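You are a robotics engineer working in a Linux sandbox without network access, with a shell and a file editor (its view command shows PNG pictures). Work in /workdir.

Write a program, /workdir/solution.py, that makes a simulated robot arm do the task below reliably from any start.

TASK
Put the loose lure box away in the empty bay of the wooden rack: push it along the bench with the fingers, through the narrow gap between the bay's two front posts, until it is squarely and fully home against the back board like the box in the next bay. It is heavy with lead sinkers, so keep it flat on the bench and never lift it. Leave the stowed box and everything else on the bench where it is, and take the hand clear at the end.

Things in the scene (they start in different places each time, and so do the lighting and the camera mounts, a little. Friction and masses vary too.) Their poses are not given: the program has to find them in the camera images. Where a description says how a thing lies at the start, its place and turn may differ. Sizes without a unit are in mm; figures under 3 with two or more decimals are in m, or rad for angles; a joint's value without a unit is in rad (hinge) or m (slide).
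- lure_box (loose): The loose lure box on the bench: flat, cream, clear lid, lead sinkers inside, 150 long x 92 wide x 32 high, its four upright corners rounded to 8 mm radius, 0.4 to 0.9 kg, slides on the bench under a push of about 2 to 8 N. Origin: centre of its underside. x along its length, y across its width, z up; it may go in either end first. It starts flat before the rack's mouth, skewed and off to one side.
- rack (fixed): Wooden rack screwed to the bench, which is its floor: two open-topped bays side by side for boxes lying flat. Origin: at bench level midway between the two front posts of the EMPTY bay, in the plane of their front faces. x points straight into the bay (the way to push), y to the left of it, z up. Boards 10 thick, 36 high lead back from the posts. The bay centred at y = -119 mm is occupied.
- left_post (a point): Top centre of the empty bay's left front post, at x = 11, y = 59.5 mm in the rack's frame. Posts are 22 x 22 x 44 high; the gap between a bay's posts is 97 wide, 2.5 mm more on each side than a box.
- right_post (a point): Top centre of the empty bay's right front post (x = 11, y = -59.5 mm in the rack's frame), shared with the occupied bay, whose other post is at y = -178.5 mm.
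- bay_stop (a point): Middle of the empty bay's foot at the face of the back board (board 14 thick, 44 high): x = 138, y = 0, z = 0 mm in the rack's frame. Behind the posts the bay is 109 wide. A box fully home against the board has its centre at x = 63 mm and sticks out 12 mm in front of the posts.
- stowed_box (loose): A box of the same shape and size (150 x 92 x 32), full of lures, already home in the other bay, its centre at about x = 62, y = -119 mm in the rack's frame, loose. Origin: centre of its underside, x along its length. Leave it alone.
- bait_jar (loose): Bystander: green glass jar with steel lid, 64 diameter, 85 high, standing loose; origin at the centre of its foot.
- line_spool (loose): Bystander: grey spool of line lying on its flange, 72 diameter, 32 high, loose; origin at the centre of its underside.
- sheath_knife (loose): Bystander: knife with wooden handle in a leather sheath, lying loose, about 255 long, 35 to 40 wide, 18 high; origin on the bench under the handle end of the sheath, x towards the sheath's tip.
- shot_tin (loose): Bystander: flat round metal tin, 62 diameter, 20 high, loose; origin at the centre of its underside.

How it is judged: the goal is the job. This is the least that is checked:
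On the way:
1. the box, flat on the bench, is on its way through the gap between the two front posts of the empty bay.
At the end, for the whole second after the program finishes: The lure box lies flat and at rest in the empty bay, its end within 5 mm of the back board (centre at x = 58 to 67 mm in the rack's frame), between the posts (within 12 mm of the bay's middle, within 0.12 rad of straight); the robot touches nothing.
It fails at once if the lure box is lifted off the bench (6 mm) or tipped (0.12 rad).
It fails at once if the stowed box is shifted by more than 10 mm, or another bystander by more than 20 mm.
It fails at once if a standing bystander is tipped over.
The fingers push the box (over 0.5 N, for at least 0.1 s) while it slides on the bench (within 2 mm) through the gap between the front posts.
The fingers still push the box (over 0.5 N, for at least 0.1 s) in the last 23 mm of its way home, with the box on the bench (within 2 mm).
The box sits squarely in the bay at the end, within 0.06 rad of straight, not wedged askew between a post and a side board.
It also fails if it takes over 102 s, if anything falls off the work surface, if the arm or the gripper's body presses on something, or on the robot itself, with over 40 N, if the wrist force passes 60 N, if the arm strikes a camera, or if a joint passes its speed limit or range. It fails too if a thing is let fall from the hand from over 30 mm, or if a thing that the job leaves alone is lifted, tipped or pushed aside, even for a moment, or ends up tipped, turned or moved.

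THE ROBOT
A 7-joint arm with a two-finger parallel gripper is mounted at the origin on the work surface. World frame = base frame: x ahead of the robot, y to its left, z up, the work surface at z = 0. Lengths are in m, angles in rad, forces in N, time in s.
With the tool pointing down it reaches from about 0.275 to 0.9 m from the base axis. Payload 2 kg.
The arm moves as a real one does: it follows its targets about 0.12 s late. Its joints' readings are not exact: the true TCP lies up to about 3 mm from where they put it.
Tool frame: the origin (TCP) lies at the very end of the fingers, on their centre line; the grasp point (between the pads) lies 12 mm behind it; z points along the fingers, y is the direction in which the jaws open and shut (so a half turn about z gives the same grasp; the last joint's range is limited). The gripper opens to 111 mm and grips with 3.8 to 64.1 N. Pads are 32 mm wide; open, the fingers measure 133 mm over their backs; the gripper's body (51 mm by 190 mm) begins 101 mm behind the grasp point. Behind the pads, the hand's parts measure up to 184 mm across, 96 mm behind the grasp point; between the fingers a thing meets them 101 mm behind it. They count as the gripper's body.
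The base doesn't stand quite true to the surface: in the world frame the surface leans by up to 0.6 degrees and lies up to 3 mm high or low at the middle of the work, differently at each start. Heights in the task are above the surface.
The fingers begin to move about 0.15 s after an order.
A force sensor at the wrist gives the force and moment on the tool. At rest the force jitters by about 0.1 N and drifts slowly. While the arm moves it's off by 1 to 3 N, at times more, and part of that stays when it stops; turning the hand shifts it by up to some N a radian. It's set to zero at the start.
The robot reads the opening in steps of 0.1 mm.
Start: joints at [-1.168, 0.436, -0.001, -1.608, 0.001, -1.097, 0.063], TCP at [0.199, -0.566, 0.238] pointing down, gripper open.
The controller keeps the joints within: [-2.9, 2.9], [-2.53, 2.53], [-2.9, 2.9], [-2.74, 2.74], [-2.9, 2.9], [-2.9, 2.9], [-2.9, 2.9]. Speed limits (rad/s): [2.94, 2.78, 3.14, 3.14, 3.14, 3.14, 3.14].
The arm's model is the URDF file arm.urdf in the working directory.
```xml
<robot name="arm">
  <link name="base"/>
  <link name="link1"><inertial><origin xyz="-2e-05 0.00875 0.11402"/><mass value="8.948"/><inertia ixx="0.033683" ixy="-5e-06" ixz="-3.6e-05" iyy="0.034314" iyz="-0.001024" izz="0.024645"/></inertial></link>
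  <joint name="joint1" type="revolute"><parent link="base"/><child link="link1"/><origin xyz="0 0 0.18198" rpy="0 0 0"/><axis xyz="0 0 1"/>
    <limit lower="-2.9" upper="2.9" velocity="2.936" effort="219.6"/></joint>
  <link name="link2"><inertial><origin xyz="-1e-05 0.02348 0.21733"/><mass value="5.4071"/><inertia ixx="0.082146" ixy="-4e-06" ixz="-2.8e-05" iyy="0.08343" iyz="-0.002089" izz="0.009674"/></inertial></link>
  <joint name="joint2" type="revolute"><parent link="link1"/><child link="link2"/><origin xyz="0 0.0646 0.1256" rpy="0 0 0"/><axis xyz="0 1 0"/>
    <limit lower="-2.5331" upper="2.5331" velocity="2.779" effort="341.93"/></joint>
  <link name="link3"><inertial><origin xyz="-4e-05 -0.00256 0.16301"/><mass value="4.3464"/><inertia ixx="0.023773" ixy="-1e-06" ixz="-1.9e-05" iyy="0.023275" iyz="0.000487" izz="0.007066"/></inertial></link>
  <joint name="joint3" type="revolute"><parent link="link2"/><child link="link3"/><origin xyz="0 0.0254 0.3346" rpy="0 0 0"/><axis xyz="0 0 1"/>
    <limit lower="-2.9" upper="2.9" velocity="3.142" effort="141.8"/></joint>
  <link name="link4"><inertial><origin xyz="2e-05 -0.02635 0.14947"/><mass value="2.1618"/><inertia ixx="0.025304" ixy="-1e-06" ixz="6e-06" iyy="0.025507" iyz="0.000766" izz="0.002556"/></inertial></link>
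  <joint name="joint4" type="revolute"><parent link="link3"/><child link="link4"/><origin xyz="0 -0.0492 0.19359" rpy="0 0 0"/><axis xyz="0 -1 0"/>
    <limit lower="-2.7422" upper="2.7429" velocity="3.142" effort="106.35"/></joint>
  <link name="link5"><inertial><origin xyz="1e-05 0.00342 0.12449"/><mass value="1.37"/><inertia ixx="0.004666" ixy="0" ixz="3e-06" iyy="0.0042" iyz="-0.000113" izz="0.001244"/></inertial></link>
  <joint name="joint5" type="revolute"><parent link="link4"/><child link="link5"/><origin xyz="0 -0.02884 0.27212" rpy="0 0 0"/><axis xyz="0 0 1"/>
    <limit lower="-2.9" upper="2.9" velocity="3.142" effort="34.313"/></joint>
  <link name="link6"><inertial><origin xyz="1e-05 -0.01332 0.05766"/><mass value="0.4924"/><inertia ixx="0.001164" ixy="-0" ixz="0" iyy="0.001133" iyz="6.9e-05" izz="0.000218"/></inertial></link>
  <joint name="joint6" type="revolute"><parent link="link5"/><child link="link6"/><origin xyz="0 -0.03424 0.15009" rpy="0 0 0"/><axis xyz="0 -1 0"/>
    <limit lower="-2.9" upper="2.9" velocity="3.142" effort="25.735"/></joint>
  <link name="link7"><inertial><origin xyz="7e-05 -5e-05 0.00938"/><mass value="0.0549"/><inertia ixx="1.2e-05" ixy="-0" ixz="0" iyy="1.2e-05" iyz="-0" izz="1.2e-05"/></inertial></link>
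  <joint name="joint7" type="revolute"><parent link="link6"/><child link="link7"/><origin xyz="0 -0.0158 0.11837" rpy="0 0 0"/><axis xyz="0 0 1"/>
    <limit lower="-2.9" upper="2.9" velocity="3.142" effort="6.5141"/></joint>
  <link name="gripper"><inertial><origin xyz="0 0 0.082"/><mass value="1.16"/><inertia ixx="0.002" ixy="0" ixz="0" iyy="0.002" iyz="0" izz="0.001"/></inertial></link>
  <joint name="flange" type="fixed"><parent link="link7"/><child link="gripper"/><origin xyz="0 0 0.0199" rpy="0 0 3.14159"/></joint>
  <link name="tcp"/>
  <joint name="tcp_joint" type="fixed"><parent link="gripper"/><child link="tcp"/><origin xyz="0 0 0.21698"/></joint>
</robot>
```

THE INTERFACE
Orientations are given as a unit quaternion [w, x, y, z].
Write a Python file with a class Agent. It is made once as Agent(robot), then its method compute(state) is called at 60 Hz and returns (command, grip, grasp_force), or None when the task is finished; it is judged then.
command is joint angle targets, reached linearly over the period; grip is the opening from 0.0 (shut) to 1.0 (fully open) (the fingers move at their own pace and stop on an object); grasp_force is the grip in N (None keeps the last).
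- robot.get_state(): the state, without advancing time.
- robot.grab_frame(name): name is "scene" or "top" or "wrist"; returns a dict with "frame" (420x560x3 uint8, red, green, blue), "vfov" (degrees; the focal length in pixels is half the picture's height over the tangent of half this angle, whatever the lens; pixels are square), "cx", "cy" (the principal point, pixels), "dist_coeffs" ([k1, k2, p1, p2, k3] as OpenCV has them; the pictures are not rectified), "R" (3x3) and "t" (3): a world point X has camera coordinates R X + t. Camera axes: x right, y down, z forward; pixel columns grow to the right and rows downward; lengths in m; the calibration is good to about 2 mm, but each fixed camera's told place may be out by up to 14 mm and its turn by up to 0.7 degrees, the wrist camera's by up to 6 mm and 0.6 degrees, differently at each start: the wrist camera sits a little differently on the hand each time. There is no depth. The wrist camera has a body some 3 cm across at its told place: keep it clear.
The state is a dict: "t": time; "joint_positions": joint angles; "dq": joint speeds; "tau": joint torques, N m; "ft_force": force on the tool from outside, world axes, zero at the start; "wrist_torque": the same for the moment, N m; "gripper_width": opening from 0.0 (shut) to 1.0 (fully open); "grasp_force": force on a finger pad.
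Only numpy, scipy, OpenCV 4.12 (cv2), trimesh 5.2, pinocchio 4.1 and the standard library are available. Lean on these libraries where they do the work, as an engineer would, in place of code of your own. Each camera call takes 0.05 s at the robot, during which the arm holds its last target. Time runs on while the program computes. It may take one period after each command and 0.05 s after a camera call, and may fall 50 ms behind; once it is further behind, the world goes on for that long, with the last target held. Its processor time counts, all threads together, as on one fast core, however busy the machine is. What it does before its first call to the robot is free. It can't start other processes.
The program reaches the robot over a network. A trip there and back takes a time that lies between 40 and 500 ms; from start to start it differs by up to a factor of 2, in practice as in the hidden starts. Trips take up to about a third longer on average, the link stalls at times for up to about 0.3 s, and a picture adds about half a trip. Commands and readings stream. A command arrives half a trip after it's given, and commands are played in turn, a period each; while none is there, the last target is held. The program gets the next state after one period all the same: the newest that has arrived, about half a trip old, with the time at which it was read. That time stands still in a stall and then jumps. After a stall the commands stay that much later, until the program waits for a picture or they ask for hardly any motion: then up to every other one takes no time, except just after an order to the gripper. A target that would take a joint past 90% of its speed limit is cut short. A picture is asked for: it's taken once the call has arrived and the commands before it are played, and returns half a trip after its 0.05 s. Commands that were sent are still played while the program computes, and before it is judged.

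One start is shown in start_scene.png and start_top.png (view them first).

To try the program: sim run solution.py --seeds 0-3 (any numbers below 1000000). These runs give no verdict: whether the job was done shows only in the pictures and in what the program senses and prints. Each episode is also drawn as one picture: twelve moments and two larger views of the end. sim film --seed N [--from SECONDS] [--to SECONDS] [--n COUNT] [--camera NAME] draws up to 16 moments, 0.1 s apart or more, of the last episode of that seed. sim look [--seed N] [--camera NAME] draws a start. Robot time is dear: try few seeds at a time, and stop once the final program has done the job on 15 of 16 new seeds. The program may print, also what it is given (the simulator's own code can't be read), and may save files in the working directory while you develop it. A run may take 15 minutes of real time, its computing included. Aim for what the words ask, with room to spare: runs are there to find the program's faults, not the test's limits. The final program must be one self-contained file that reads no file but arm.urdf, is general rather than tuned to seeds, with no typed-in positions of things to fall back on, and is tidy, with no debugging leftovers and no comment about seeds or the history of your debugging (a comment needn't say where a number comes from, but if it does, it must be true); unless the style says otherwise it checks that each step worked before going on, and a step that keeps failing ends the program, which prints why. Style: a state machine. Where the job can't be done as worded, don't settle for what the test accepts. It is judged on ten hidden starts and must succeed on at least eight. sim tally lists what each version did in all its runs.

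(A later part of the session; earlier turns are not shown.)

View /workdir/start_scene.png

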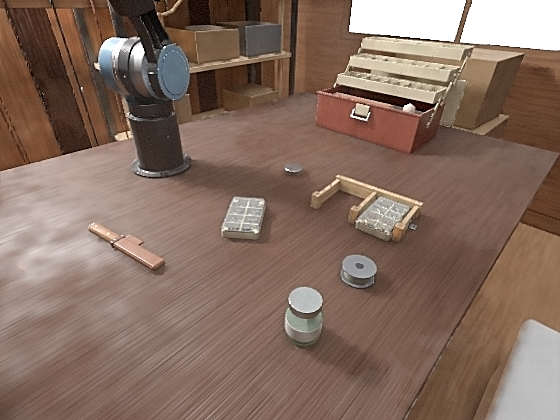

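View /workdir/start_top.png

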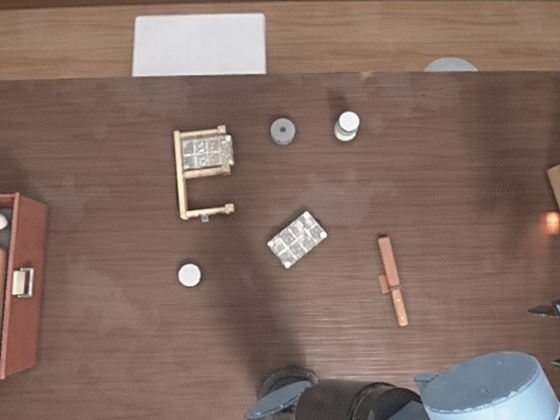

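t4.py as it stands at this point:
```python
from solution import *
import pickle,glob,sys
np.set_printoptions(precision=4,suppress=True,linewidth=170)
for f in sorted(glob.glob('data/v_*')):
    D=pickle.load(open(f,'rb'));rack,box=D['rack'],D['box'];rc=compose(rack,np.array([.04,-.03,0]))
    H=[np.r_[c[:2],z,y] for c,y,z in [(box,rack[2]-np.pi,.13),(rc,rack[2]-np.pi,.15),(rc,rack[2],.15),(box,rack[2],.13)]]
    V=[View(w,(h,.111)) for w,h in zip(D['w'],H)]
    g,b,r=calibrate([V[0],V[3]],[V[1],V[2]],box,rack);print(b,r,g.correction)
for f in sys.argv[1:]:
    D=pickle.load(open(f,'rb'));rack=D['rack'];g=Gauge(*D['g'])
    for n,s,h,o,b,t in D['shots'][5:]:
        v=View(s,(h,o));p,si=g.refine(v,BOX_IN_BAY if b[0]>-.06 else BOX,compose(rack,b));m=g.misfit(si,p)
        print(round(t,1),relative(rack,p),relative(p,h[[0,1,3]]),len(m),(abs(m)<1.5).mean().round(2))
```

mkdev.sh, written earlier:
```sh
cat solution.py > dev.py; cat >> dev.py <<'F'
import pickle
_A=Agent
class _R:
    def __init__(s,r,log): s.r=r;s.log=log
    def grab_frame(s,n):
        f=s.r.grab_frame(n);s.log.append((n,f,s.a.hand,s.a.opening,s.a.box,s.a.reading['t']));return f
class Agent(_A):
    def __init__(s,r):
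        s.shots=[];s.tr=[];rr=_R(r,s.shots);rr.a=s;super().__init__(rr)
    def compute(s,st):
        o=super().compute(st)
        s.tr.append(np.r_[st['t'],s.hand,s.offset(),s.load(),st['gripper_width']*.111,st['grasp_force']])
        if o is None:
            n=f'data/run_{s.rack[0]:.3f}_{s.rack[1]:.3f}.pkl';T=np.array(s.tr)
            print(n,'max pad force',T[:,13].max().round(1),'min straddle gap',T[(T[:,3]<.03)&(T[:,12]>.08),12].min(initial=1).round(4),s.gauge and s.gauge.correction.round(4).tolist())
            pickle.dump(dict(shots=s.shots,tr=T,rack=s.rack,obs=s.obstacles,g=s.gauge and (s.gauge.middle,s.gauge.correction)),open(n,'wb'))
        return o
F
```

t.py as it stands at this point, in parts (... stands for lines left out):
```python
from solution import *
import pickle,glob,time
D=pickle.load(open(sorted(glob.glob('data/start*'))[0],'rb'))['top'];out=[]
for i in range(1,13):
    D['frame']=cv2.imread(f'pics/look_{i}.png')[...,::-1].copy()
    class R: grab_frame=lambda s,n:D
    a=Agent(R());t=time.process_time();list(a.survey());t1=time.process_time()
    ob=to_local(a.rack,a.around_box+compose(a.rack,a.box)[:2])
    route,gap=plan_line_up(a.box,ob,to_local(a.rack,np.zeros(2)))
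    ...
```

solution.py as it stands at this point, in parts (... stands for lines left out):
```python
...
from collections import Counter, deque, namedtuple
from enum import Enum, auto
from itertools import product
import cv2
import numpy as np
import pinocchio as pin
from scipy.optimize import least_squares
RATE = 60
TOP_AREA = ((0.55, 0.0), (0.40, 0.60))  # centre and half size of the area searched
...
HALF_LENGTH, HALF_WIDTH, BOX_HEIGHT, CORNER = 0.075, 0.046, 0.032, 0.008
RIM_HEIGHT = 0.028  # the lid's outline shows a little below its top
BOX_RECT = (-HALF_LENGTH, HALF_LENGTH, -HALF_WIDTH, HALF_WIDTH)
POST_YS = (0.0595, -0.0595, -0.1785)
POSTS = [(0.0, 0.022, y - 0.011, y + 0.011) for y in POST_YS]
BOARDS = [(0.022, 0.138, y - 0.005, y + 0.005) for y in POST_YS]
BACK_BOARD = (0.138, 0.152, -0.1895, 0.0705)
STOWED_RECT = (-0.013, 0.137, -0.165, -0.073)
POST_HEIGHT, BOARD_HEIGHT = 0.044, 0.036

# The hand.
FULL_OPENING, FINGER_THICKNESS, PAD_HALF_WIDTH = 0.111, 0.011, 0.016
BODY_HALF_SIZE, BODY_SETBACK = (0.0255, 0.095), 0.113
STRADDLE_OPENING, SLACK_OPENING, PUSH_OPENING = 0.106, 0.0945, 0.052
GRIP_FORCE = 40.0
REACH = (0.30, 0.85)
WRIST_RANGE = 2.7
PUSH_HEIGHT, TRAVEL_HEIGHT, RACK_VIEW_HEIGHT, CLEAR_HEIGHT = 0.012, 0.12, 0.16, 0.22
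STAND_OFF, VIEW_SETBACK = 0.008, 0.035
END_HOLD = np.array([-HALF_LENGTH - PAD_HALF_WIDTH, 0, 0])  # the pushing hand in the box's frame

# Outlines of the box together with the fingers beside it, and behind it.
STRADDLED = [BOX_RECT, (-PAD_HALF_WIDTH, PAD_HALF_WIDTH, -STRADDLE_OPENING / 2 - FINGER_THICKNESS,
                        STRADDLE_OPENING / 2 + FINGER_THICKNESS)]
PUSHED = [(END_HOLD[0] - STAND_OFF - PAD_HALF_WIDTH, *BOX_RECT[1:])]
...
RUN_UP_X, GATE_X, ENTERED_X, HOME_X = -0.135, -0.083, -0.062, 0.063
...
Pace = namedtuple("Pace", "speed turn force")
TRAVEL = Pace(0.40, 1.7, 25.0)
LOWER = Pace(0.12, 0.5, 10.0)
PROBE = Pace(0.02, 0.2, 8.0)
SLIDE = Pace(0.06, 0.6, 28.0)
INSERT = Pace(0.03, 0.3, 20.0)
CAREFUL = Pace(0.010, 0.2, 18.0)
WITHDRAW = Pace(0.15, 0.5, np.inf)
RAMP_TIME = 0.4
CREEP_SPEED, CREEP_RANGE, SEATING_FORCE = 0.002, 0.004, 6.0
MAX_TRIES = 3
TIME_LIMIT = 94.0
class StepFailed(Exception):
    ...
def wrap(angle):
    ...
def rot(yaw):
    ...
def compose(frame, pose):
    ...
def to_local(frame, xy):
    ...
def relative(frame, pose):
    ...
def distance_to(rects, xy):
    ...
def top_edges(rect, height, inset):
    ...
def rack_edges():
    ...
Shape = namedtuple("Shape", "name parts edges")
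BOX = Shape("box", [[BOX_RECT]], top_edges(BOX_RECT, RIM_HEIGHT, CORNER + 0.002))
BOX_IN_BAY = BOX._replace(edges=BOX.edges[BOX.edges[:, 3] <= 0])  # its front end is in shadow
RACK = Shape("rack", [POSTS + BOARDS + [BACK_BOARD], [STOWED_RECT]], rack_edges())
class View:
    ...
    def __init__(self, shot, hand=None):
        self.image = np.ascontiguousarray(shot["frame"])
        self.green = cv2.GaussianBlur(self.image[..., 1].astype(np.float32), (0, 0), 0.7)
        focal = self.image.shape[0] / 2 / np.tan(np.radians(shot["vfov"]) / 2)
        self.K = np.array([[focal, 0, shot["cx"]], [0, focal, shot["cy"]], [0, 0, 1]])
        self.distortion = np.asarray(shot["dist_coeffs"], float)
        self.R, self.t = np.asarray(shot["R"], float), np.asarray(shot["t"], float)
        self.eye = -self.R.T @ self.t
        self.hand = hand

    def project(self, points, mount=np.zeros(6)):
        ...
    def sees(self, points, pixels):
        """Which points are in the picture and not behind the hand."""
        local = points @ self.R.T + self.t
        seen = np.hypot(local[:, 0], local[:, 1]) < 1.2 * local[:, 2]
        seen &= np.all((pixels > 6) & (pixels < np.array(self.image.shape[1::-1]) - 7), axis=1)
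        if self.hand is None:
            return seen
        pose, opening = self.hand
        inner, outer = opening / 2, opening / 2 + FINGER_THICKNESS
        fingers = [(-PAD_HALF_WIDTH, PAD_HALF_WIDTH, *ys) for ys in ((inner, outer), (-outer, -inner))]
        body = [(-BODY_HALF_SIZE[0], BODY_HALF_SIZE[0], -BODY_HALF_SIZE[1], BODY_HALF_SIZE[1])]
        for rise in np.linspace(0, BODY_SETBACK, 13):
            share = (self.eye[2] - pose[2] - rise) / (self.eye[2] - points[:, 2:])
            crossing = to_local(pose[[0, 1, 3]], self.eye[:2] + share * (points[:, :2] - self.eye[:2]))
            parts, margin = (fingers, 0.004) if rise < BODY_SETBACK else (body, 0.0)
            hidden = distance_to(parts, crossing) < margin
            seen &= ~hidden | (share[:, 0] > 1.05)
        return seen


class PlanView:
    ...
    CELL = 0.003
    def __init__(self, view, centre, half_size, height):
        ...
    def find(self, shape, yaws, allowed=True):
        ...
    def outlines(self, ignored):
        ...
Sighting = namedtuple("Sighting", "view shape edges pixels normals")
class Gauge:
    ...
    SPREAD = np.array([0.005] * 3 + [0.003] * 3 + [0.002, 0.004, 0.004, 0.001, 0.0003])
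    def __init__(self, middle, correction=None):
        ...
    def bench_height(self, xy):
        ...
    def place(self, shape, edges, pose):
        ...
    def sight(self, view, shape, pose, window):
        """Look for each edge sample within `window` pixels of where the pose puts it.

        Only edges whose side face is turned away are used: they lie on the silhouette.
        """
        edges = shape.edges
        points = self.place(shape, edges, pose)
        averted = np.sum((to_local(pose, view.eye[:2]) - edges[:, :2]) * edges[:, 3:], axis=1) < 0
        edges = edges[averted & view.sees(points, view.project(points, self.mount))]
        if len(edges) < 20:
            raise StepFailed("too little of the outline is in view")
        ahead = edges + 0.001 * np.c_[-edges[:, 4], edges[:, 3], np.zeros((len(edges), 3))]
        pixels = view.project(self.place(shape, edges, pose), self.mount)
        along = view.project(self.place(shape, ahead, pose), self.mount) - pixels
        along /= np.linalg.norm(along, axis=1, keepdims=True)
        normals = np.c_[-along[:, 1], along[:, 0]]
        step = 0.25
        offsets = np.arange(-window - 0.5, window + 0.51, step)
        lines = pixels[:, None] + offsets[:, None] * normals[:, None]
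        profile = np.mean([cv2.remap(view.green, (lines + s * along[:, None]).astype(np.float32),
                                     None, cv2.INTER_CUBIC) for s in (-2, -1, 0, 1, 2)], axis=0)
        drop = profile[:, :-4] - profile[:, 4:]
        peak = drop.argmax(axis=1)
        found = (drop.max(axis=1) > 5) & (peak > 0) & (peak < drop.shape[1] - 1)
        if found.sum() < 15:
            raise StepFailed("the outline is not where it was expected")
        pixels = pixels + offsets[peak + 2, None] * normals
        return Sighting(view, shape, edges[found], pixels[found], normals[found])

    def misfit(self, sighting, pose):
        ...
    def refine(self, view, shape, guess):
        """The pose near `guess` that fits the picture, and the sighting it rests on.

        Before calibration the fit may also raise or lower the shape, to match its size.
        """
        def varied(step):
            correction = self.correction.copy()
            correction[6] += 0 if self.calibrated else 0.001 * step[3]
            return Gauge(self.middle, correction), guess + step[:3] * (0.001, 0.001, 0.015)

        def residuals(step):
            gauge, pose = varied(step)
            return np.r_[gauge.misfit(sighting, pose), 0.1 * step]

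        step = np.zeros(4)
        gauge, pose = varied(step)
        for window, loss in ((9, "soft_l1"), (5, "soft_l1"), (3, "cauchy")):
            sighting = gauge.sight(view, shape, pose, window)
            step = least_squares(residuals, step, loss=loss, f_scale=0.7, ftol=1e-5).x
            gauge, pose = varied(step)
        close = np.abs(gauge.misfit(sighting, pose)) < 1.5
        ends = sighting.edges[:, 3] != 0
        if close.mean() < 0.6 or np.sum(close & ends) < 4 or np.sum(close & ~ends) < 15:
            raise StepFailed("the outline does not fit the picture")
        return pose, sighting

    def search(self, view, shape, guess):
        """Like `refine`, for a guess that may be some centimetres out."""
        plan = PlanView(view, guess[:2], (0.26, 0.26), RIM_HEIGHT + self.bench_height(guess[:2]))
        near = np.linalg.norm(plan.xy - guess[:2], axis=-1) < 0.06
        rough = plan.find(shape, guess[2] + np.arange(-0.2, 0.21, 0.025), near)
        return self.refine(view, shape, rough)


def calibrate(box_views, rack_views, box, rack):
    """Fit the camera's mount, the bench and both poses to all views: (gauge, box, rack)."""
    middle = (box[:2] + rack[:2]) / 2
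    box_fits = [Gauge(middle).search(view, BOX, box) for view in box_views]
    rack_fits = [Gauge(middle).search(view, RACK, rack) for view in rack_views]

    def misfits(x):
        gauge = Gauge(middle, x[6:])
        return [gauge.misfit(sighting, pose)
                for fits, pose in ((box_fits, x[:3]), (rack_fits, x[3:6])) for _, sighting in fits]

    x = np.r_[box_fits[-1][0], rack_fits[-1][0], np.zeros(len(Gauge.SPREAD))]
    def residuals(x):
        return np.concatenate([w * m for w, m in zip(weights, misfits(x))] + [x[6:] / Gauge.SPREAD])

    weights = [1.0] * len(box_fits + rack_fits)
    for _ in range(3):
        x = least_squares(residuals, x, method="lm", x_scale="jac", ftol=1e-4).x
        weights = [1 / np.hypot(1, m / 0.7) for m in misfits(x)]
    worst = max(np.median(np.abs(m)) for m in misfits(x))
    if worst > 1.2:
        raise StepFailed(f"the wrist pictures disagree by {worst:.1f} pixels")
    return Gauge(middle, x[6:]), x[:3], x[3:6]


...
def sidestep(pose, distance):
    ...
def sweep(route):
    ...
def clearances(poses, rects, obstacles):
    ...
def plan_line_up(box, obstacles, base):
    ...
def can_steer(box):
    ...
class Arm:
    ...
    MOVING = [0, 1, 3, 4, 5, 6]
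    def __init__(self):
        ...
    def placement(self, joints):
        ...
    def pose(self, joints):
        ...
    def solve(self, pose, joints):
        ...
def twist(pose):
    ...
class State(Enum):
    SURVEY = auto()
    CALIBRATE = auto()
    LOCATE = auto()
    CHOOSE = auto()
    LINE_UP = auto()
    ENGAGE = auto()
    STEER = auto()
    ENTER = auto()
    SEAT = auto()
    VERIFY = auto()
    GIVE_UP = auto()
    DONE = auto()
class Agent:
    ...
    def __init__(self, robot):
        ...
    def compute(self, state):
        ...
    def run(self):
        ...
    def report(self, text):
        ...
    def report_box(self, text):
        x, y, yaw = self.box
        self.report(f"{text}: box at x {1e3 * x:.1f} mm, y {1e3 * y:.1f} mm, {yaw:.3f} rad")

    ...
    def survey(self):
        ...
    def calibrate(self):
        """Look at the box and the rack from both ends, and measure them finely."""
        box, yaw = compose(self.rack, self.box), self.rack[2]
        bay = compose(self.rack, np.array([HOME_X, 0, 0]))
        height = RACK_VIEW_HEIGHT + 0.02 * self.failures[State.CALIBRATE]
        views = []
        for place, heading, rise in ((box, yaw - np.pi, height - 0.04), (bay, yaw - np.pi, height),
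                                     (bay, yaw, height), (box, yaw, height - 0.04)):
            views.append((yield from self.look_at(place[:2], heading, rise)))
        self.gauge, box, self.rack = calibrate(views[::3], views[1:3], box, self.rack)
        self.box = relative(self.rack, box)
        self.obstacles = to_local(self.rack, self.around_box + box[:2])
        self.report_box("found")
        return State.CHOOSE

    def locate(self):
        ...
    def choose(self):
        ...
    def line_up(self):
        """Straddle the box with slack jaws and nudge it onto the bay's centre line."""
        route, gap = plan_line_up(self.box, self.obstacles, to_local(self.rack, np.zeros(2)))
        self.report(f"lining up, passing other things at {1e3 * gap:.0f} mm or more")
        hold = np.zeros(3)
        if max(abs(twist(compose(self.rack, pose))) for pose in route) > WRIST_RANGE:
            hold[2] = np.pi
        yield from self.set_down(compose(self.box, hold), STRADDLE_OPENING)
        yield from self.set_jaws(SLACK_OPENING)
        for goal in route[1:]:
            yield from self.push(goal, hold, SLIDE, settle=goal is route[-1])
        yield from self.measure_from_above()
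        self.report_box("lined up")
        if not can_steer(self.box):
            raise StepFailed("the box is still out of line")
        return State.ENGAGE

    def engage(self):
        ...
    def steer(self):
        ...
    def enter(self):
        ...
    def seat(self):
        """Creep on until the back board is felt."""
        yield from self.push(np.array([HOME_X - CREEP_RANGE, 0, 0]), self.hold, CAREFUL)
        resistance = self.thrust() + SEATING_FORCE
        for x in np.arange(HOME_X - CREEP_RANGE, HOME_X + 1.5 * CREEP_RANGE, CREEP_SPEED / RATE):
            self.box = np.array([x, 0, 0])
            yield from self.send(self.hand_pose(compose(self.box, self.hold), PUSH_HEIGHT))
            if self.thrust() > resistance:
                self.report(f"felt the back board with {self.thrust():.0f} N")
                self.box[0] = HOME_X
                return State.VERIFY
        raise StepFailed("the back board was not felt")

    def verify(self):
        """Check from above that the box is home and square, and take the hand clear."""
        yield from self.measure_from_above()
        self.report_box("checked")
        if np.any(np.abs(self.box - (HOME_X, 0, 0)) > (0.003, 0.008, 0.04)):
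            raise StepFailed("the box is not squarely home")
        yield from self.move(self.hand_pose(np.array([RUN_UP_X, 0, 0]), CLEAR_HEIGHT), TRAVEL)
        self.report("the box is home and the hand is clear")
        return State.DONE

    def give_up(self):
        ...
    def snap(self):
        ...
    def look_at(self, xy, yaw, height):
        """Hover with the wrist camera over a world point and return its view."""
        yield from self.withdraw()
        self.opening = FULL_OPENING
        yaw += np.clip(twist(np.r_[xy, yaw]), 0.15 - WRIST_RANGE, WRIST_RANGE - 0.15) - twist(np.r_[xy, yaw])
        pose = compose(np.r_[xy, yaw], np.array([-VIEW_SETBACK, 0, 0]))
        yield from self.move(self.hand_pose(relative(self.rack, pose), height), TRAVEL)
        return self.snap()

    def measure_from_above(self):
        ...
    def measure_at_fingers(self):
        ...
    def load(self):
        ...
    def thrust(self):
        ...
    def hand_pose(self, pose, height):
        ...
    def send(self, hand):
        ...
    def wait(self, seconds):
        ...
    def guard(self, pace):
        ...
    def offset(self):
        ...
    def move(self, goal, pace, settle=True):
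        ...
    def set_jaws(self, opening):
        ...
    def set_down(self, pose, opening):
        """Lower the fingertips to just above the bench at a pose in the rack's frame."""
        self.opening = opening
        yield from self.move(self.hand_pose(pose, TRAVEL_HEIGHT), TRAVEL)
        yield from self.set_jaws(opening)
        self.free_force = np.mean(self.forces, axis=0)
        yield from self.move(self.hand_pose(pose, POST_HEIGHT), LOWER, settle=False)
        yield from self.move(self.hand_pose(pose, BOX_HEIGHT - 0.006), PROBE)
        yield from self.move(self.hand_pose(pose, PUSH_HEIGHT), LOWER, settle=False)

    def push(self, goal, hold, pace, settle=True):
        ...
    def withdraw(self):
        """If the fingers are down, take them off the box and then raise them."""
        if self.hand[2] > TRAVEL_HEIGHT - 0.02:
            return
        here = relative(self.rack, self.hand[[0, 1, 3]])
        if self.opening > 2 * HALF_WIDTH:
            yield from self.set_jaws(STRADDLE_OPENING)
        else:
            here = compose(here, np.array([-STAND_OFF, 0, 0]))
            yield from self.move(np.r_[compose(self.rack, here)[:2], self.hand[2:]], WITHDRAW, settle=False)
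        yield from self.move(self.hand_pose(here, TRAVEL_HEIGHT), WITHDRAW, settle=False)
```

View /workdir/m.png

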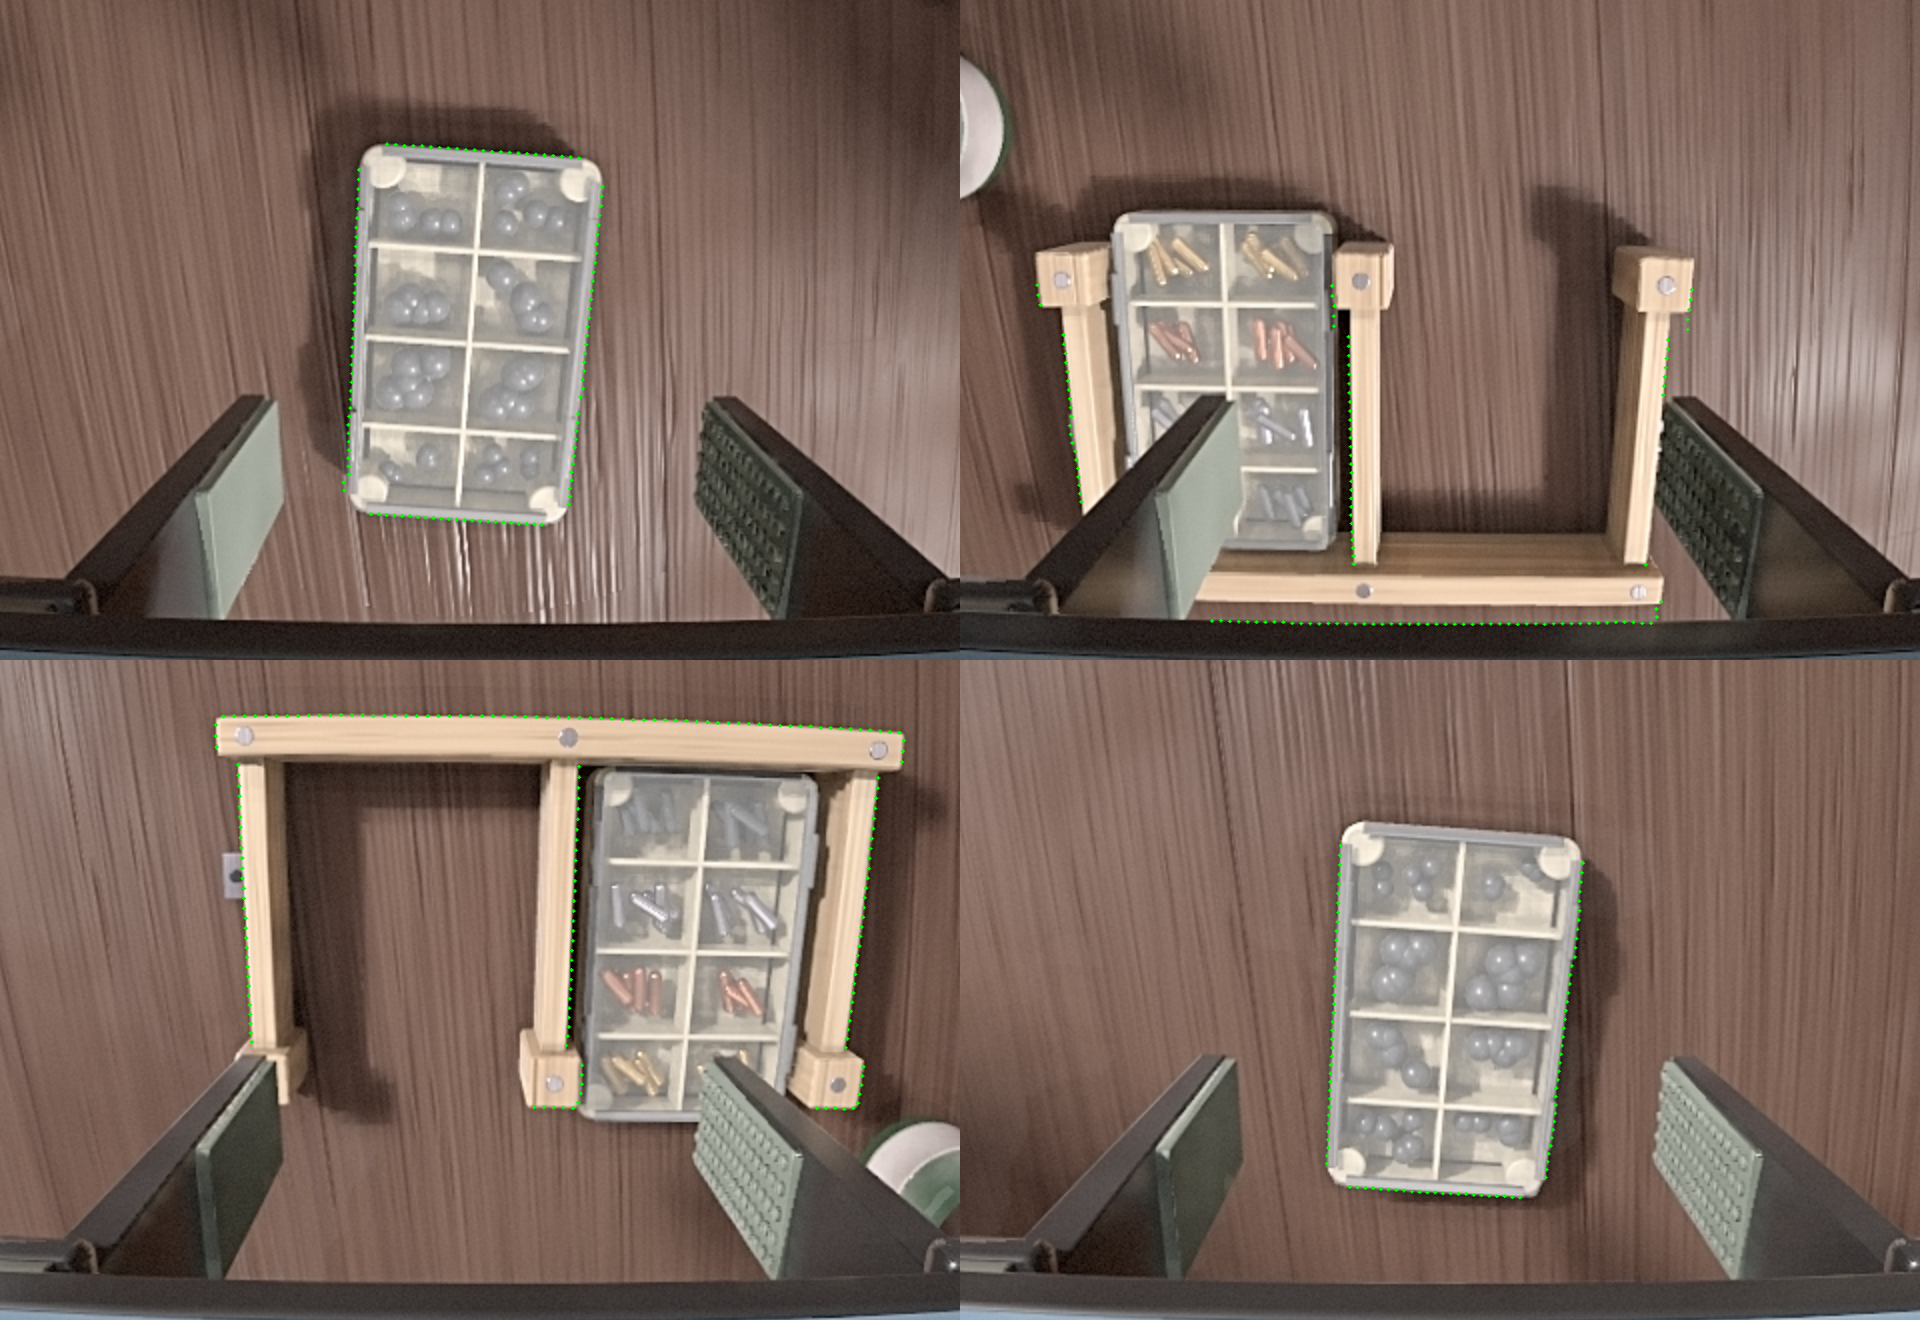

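```bash
cd /workdir; python3 - <<'E'
s=open('solution.py').read()
s=s.replace("self.green = cv2.GaussianBlur(self.image[..., 1].astype(np.float32), (0, 0), 0.7)","green = cv2.GaussianBlur(self.image[..., 1].astype(np.float32), (0, 0), 0.7)\n        self.brightness = np.log(green + 10)  # so that an edge in shadow counts as much as a lit one")
s=s.replace('''        profile = np.mean([cv2.remap(view.green, (lines + s * along[:, None]).astype(np.float32),
                                     None, cv2.INTER_CUBIC) for s in (-2, -1, 0, 1, 2)], axis=0)''','''        strips = [(lines + shift * along[:, None]).astype(np.float32) for shift in range(-2, 3)]
        profile = np.mean([cv2.remap(view.brightness, s, None, cv2.INTER_CUBIC) for s in strips], 0)''')
s=s.replace("drop.max(axis=1) > 5)","drop.max(axis=1) > 0.04)")
s=s.replace('''            parts, margin = (fingers, 0.004) if rise < BODY_SETBACK else (body, 0.0)
            hidden = distance_to(parts, crossing) < margin
''','''            hidden = distance_to(fingers if rise < BODY_SETBACK else body, crossing) < 0.007
''')
s=s.replace("close = np.abs(gauge.misfit(sighting, pose)) < 1.5","close = np.abs(gauge.misfit(sighting, pose)) < 2.0")
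open('solution.py','w').write(s)
E
python3 t4.py data/run_* | head -12; sh mkdev.sh; sim run dev.py --seeds 4,5,7,10
```

```text
seed 4: ran (48.63 s, 1.82 s of it while the program computed)
  peaks (forces smoothed over 0.04 s; joint_speed as a share of its limit): {'wrist_N': 7.93, 'joint_speed': 0.56}
  printed:
     10.8 s  found: box at x -181.2 mm, y -145.4 mm, 0.296 rad
     11.5 s  lining up, passing other things at 35 mm or more
     22.5 s  lined up: box at x -177.4 mm, y -0.7 mm, 0.008 rad
     28.5 s  pushed: box at x -116.5 mm, y 0.6 mm, 0.003 rad
     29.9 s  pushed: box at x -82.6 mm, y 0.6 mm, 0.005 rad
     32.7 s  entering: box at x -62.3 mm, y 0.6 mm, 0.005 rad
     37.3 s  entering: box at x 48.3 mm, y 1.0 mm, -0.020 rad
     43.0 s  felt the back board with 7 N
     45.7 s  checked: box at x 64.1 mm, y 0.7 mm, 0.003 rad
     47.2 s  the box is home and the hand is clear
    data/run_0.588_0.092.pkl max pad force 3.9 min straddle gap 0.0945 [-0.0008, -0.0026, -0.0009, 0.0018, -0.0021, 0.0039, -0.0019, -0.0018, 0.0072, 0.0, -0.0002]
seed 5: ran (47.16 s, 1.68 s of it while the program computed)
  peaks (forces smoothed over 0.04 s; joint_speed as a share of its limit): {'wrist_N': 10.17, 'joint_speed': 0.56}
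  printed:
     10.5 s  found: box at x -211.5 mm, y 80.7 mm, -0.057 rad
     11.2 s  lining up, passing other things at 55 mm or more
     20.9 s  lined up: box at x -209.1 mm, y 1.4 mm, -0.004 rad
     27.6 s  pushed: box at x -117.3 mm, y -0.9 mm, -0.004 rad
     29.1 s  pushed: box at x -83.2 mm, y -0.3 mm, -0.005 rad
     32.0 s  entering: box at x -62.0 mm, y -0.5 mm, -0.005 rad
     36.6 s  entering: box at x 48.1 mm, y -0.2 mm, -0.003 rad
     41.5 s  felt the back board with 8 N
     44.1 s  checked: box at x 63.2 mm, y 0.2 mm, -0.004 rad
     45.7 s  the box is home and the hand is clear
    data/run_0.535_0.099.pkl max pad force 5.0 min straddle gap 0.0945 [0.0017, 0.0002, -0.0006, 0.0031, -0.0048, 0.0032, -0.0019, 0.0021, 0.011, 0.0, -0.0003]
seed 7: ran (58.32 s, 1.72 s of it while the program computed)
  peaks (forces smoothed over 0.04 s; joint_speed as a share of its limit): {'wrist_N': 9.06, 'joint_speed': 0.55}
  printed:
     12.3 s  found: box at x -435.0 mm, y -242.4 mm, -0.235 rad
     13.0 s  lining up, passing other things at 36 mm or more
     26.4 s  lined up: box at x -400.8 mm, y 0.1 mm, -0.076 rad
     33.7 s  pushed: box at x -269.9 mm, y 0.3 mm, 0.006 rad
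     36.8 s  pushed: box at x -139.6 mm, y 0.6 mm, 0.006 rad
     38.1 s  pushed: box at x -117.6 mm, y 0.7 mm, 0.005 rad
     39.6 s  pushed: box at x -83.0 mm, y 0.7 mm, 0.003 rad
     42.5 s  entering: box at x -62.4 mm, y 0.3 mm, 0.001 rad
     47.2 s  entering: box at x 48.2 mm, y 0.4 mm, 0.001 rad
     52.6 s  felt the back board with 8 N
     55.2 s  checked: box at x 64.0 mm, y 1.1 mm, 0.001 rad
     56.9 s  the box is home and the hand is clear
    data/run_0.443_0.270.pkl max pad force 4.3 min straddle gap 0.0945 [-0.0015, 0.0011, 0.0006, -0.0004, 0.0006, 0.0004, -0.0001, 0.0017, 0.0128, -0.0, -0.0001]
seed 10: ran (48.93 s, 1.59 s of it while the program computed)
  peaks (forces smoothed over 0.04 s; joint_speed as a share of its limit): {'wrist_N': 8.54, 'joint_speed': 0.56}
  printed:
     10.8 s  found: box at x -260.7 mm, y 5.8 mm, -0.377 rad
     11.6 s  lining up, passing other things at 37 mm or more
     20.8 s  lined up: box at x -259.7 mm, y 0.5 mm, -0.059 rad
     28.4 s  pushed: box at x -129.3 mm, y -0.2 mm, 0.002 rad
     30.2 s  pushed: box at x -82.8 mm, y 0.4 mm, 0.002 rad
     33.2 s  entering: box at x -62.3 mm, y 0.0 mm, 0.000 rad
     37.8 s  entering: box at x 48.1 mm, y 0.3 mm, -0.000 rad
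     43.1 s  felt the back board with 8 N
     45.8 s  checked: box at x 63.7 mm, y 0.8 mm, -0.000 rad
     47.5 s  the box is home and the hand is clear
    data/run_0.534_0.107.pkl max pad force 4.3 min straddle gap 0.0945 [-0.0001, -0.0055, -0.0012, -0.0015, 0.0024, 0.0041, -0.0015, -0.0032, 0.0081, -0.0001, -0.0003]
seed 4 drawn, picture: /workdir/pics/film_11_4.png
seed 5 drawn, picture: /workdir/pics/film_11_5.png
seed 7 drawn, picture: /workdir/pics/film_11_7.png
seed 10 drawn, picture: /workdir/pics/film_11_10.png
4 run
Traceback (most recent call last):
  File "/workdir/t4.py", line 8, in <module>
    g,b,r=calibrate([V[0],V[3]],[V[1],V[2]],box,rack);print(b,r,g.correction)
          ~~~~~~~~~^^^^^^^^^^^^^^^^^^^^^^^^^^^^^^^^^^
  File "/workdir/solution.py", line 316, in calibrate
    box_fits = [Gauge(middle).search(view, BOX, box) for view in box_views]
                ~~~~~~~~~~~~~~~~~~~~^^^^^^^^^^^^^^^^
  File "/workdir/solution.py", line 310, in search
    return self.refine(view, shape, rough)
           ~~~~~~~~~~~^^^^^^^^^^^^^^^^^^^^
  File "/workdir/solution.py", line 302, in refine
    raise StepFailed("the outline does not fit the picture")
solution.StepFailed: the outline does not fit the picture
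```

```bash
cd /workdir; python3 - <<'E'
s=open('solution.py').read()
def rep(a,b):
    global s
    assert a in s,a
    s=s.replace(a,b)
rep("def calibrate(box_views","def fit_views(box_views");rep("= calibrate(views","= fit_views(views")
rep("STAND_OFF, VIEW_SETBACK = 0.008, 0.035","STAND_OFF, VIEW_SETBACK = 0.008, 0.04")
rep('''        for x in np.arange(HOME_X - CREEP_RANGE, HOME_X + 1.5 * CREEP_RANGE, CREEP_SPEED / RATE):
            self.box = np.array([x, 0, 0])
            yield from self.send(self.hand_pose(compose(self.box, self.hold), PUSH_HEIGHT))
''','''        self.box = np.array([HOME_X, 0, 0])
        for x in np.arange(-CREEP_RANGE, 2 * CREEP_RANGE, CREEP_SPEED / RATE):
            pose = compose(self.box + (x, 0, 0), self.hold)
            yield from self.send(self.hand_pose(pose, PUSH_HEIGHT))
''')
rep("                self.box[0] = HOME_X\n","")
rep('''        if np.any(np.abs(self.box - (HOME_X, 0, 0)) > (0.003, 0.008, 0.04)):
''','''        x, y, yaw = self.box
        if not (-0.002 < x - HOME_X < 0.004 and abs(y) < 0.008 and abs(yaw) < 0.04):
''')
rep('''        self.report(f"lining up''','''        if gap < 0 and self.box[0] < RUN_UP_X:
            raise StepFailed("every route would touch something else")
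        self.report(f"lining up''')
rep('''        yaw += np.clip(twist(np.r_[xy, yaw]), 0.15 - WRIST_RANGE, WRIST_RANGE - 0.15) - twist(np.r_[xy, yaw])
''','''        wanted = twist(np.r_[xy, yaw])
        yaw += np.clip(wanted, -VIEW_WRIST_RANGE, VIEW_WRIST_RANGE) - wanted
''')
rep("WRIST_RANGE = 2.7\n","WRIST_RANGE, VIEW_WRIST_RANGE = 2.7, 2.55\n")
rep('''            yield from self.move(np.r_[compose(self.rack, here)[:2], self.hand[2:]], WITHDRAW, settle=False)
''','''            behind = np.r_[compose(self.rack, here)[:2], self.hand[2:]]
            yield from self.move(behind, WITHDRAW, settle=False)
''')
rep('''        """Lower the fingertips to just above the bench at a pose in the rack's frame."""''','''        """Lower the fingertips to just above the bench, slowly where they pass the box's top."""''')
open('solution.py','w').write(s)
E
mkdir -p tops; for s in $(seq 100 159); do f=$(sim look --seed $s --camera top | awk '{print $2}'); mv $f tops/$s.png; done
cat > t.py <<'E'
from solution import *
import pickle,glob,time
D=pickle.load(open(sorted(glob.glob('data/start*'))[0],'rb'))['top'];out=[]
for f in sorted(glob.glob('tops/*')):
    D['frame']=cv2.imread(f)[...,::-1].copy()
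    class R: grab_frame=lambda s,n:D
    a=Agent(R());list(a.survey())
    ob=to_local(a.rack,a.around_box+compose(a.rack,a.box)[:2])
    route,gap=plan_line_up(a.box,ob,to_local(a.rack,np.zeros(2)))
    print(f,a.rack.round(2),a.box.round(2),route[2].round(2),route[-1][0].round(2),round(gap,3),round(max(abs(twist(compose(a.rack,p))) for p in route),2))
    im=D['frame'][...,::-1].copy();v=View(D)
    P=lambda p:np.int32(v.project(np.c_[p@rot(a.rack[2]).T+a.rack[:2],np.full(len(p),.028)]).round())
    for p in P(ob): cv2.circle(im,tuple(p),1,(0,0,255),-1)
    for q in route[::4]: cv2.polylines(im,[P(np.array([[-.075,-.046],[.075,-.046],[.075,.046],[-.075,.046]])@rot(q[2]).T+q[:2])],True,(0,255,0),1)
    im=im[80:380,100:450].copy();cv2.putText(im,f[5:8],(5,30),0,1,(255,255,255));out.append(im)
cv2.imwrite('m.png',cv2.resize(np.vstack([np.hstack(out[i:i+10]) for i in range(0,60,10)]),None,fx=.7,fy=.7,interpolation=cv2.INTER_AREA))
E
python3 t.py
```

View /workdir/m.png

```text
tops/100.png [0.5 0.2 1.2] [-0.4  -0.22  0.08] [-0.4  -0.25 -0.45] -0.28 0.028 1.7
tops/101.png [0.6  0.06 1.48] [-0.2   0.02  0.08] [-0.2   0.02 -0.  ] -0.2 0.054 1.8
tops/102.png [0.57 0.1  1.34] [-0.29  0.03  0.03] [-0.29  0.03 -0.  ] -0.29 0.042 1.71
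tops/103.png [0.59 0.08 1.62] [-0.27  0.01 -0.27] [-0.27  0.01 -0.  ] -0.27 0.055 1.92
tops/104.png [0.54 0.15 1.2 ] [-0.22 -0.14  0.23] [-0.22 -0.14 -0.  ] -0.22 0.054 1.6
tops/105.png [0.55 0.23 1.48] [-0.33 -0.04  0.33] [-0.33 -0.04 -0.  ] -0.33 0.052 1.99
tops/106.png [0.54 0.14 1.48] [-0.18  0.05  0.08] [-0.18  0.05 -0.  ] -0.18 0.055 1.62
tops/107.png [0.56 0.07 1.55] [-0.12  0.08 -0.02] [-0.12  0.08 -0.15] -0.14 0.052 1.67
tops/108.png [0.51 0.09 1.41] [-0.28  0.01 -0.17] [-0.28  0.01 -0.  ] -0.28 0.035 1.79
tops/109.png [0.46 0.31 1.41] [-0.4  -0.11 -0.02] [-0.4  -0.11 -0.  ] -0.4 -0.008 1.64
tops/110.png [0.56 0.17 1.41] [-0.33 -0.04 -0.27] [-0.33 -0.04 -0.  ] -0.33 0.026 1.7
tops/111.png [0.57 0.06 1.62] [-0.29  0.14 -0.32] [-0.29  0.14 -0.  ] -0.29 0.034 2.1
tops/112.png [0.44 0.26 1.27] [-0.29 -0.07  0.43] [-0.29 -0.07 -0.  ] -0.29 0.006 1.79
tops/113.png [0.51 0.19 1.48] [-0.18 -0.13  0.18] [-0.18 -0.13 -0.  ] -0.18 0.053 1.66
tops/114.png [0.45 0.21 1.62] [-0.45 -0.07 -0.67] [-0.45 -0.07 -0.  ] -0.45 0.057 2.08
tops/115.png [0.55 0.22 1.62] [-0.36  0.17 -0.67] [-0.36  0.17 -0.  ] -0.36 0.048 1.98
tops/116.png [0.58 0.16 1.62] [-0.19  0.07 -0.17] [-0.19  0.07 -0.  ] -0.19 0.055 1.67
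tops/117.png [0.62 0.01 1.41] [-0.23  0.22 -0.02] [-0.23  0.22 -0.  ] -0.23 0.034 1.86
tops/118.png [0.56 0.27 1.34] [-0.32 -0.13  0.63] [-0.32 -0.13 -0.  ] -0.32 0.049 2.09
tops/119.png [0.58 0.2  1.34] [-0.14 -0.08  0.63] [-0.14 -0.08 -0.  ] -0.14 0.028 1.9
tops/120.png [0.54 0.06 1.55] [-0.25  0.06 -0.37] [-0.25  0.06 -0.  ] -0.25 0.055 1.92
tops/121.png [0.58 0.2  1.48] [-0.31  0.16  0.03] [-0.31  0.16 -0.  ] -0.31 0.051 1.76
tops/122.png [0.63 0.11 1.34] [-0.22  0.02  0.03] [-0.22  0.02 -0.  ] -0.22 0.05 1.55
tops/123.png [0.45 0.14 1.34] [-0.23 -0.21  0.08] [-0.24 -0.19 -0.  ] -0.24 0.024 1.63
tops/124.png [0.64 0.08 1.55] [-0.14  0.12 -0.02] [-0.14  0.12 -0.  ] -0.14 0.014 1.66
tops/125.png [0.56 0.27 1.27] [-0.41 -0.15  0.53] [-0.41 -0.15 -0.  ] -0.41 0.051 2.07
tops/126.png [0.49 0.23 1.69] [-0.34 -0.15 -0.32] [-0.33 -0.12 -0.  ] -0.33 0.026 1.88
tops/127.png [0.55 0.12 1.55] [-0.22 -0.01 -0.42] [-0.22 -0.01 -0.  ] -0.22 0.057 1.73
tops/128.png [0.57 0.09 1.41] [-0.27 -0.08 -0.22] [-0.27 -0.08 -0.  ] -0.27 0.055 1.73
tops/129.png [0.47 0.23 1.62] [-0.31 -0.08  0.53] [-0.31 -0.08 -0.  ] -0.31 0.049 2.27
tops/130.png [0.63 0.11 1.27] [-0.32  0.1   0.33] [-0.32  0.1  -0.  ] -0.32 0.042 1.97
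tops/131.png [0.5  0.21 1.34] [-0.36 -0.19  0.38] [-0.36 -0.19 -0.  ] -0.36 0.016 2.01
tops/132.png [0.5  0.18 1.62] [-0.43 -0.05  0.03] [-0.43 -0.05 -0.  ] -0.43 0.053 2.06
tops/133.png [0.54 0.11 1.48] [-0.24 -0.05 -0.07] [-0.24 -0.05 -0.  ] -0.24 0.051 1.73
tops/134.png [0.63 0.09 1.55] [-0.28  0.07 -0.32] [-0.28  0.07 -0.  ] -0.28 0.039 1.87
tops/135.png [0.54 0.06 1.69] [-0.15  0.04 -0.72] [-0.15  0.04 -0.  ] -0.15 0.056 1.88
tops/136.png [0.59 0.14 1.41] [-0.21  0.08 -0.02] [-0.21  0.08 -0.  ] -0.21 0.05 1.52
tops/137.png [0.51 0.16 1.55] [-0.37 -0.01 -0.27] [-0.37 -0.01 -0.  ] -0.37 0.048 1.94
tops/138.png [0.61 0.26 1.62] [-0.38  0.21 -0.62] [-0.38  0.21 -0.  ] -0.38 0.034 1.93
tops/139.png [0.64 0.08 1.27] [-0.1   0.15 -0.22] [-0.12  0.09 -0.15] -0.13 0.027 1.35
tops/140.png [0.5  0.16 1.27] [-0.16 -0.12  0.43] [-0.16 -0.12 -0.  ] -0.16 0.055 1.75
tops/141.png [0.61 0.08 1.27] [-0.25 -0.07 -0.27] [-0.25 -0.07 -0.  ] -0.25 0.036 1.57
tops/142.png [0.45 0.26 1.62] [-0.44  0.    0.18] [-0.44  0.   -0.  ] -0.44 0.041 2.16
tops/143.png [0.55 0.26 1.41] [-0.49 -0.07  0.18] [-0.49 -0.04 -0.  ] -0.49 0.029 2.02
tops/144.png [0.52 0.01 1.34] [-0.25 -0.06 -0.12] [-0.25 -0.06 -0.9 ] -0.17 0.019 1.65
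tops/145.png [0.49 0.21 1.27] [-0.15 -0.16  0.03] [-0.15 -0.16 -0.  ] -0.15 0.051 1.26
tops/146.png [0.54 0.06 1.27] [-0.24  0.01  0.08] [-0.24  0.01 -0.  ] -0.24 0.025 1.69
tops/147.png [0.5  0.17 1.48] [-0.36 -0.13 -0.62] [-0.35 -0.11 -0.3 ] -0.31 0.024 1.78
tops/148.png [0.48 0.16 1.41] [-0.26 -0.19  0.13] [-0.26 -0.17 -0.  ] -0.26 0.022 1.75
tops/149.png [0.48 0.2  1.55] [-0.4  -0.17 -0.32] [-0.4  -0.17 -0.  ] -0.4 0.042 1.96
tops/150.png [0.52 0.14 1.48] [-0.27 -0.12  0.38] [-0.27 -0.12 -0.  ] -0.27 0.057 2.08
tops/151.png [0.54 0.06 1.62] [-0.23 -0.04  0.48] [-0.23 -0.04 -0.  ] -0.23 0.056 2.38
tops/152.png [0.53 0.08 1.48] [-0.17  0.07 -0.12] [-0.17  0.07 -0.  ] -0.17 0.056 1.67
tops/153.png [0.59 0.11 1.62] [-0.26  0.06 -0.17] [-0.26  0.06 -0.  ] -0.26 0.054 1.89
tops/154.png [0.6  0.17 1.2 ] [-0.34 -0.15  0.53] [-0.35 -0.13 -0.  ] -0.35 0.023 2.06
tops/155.png [0.5  0.16 1.48] [-0.22  0.01  0.23] [-0.22  0.01 -0.  ] -0.22 0.055 1.82
tops/156.png [0.52 0.05 1.27] [-0.2   0.03  0.08] [-0.2   0.03 -0.  ] -0.2 0.051 1.64
tops/157.png [0.56 0.05 1.34] [-0.18 -0.09 -0.12] [-0.18 -0.09 -0.  ] -0.18 0.054 1.58
tops/158.png [0.59 0.21 1.62] [-0.22  0.05 -0.42] [-0.22  0.05 -0.  ] -0.22 0.049 1.64
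tops/159.png [0.47 0.12 1.34] [-0.23 -0.09 -0.47] [-0.23 -0.09 -0.  ] -0.23 0.057 1.58
```

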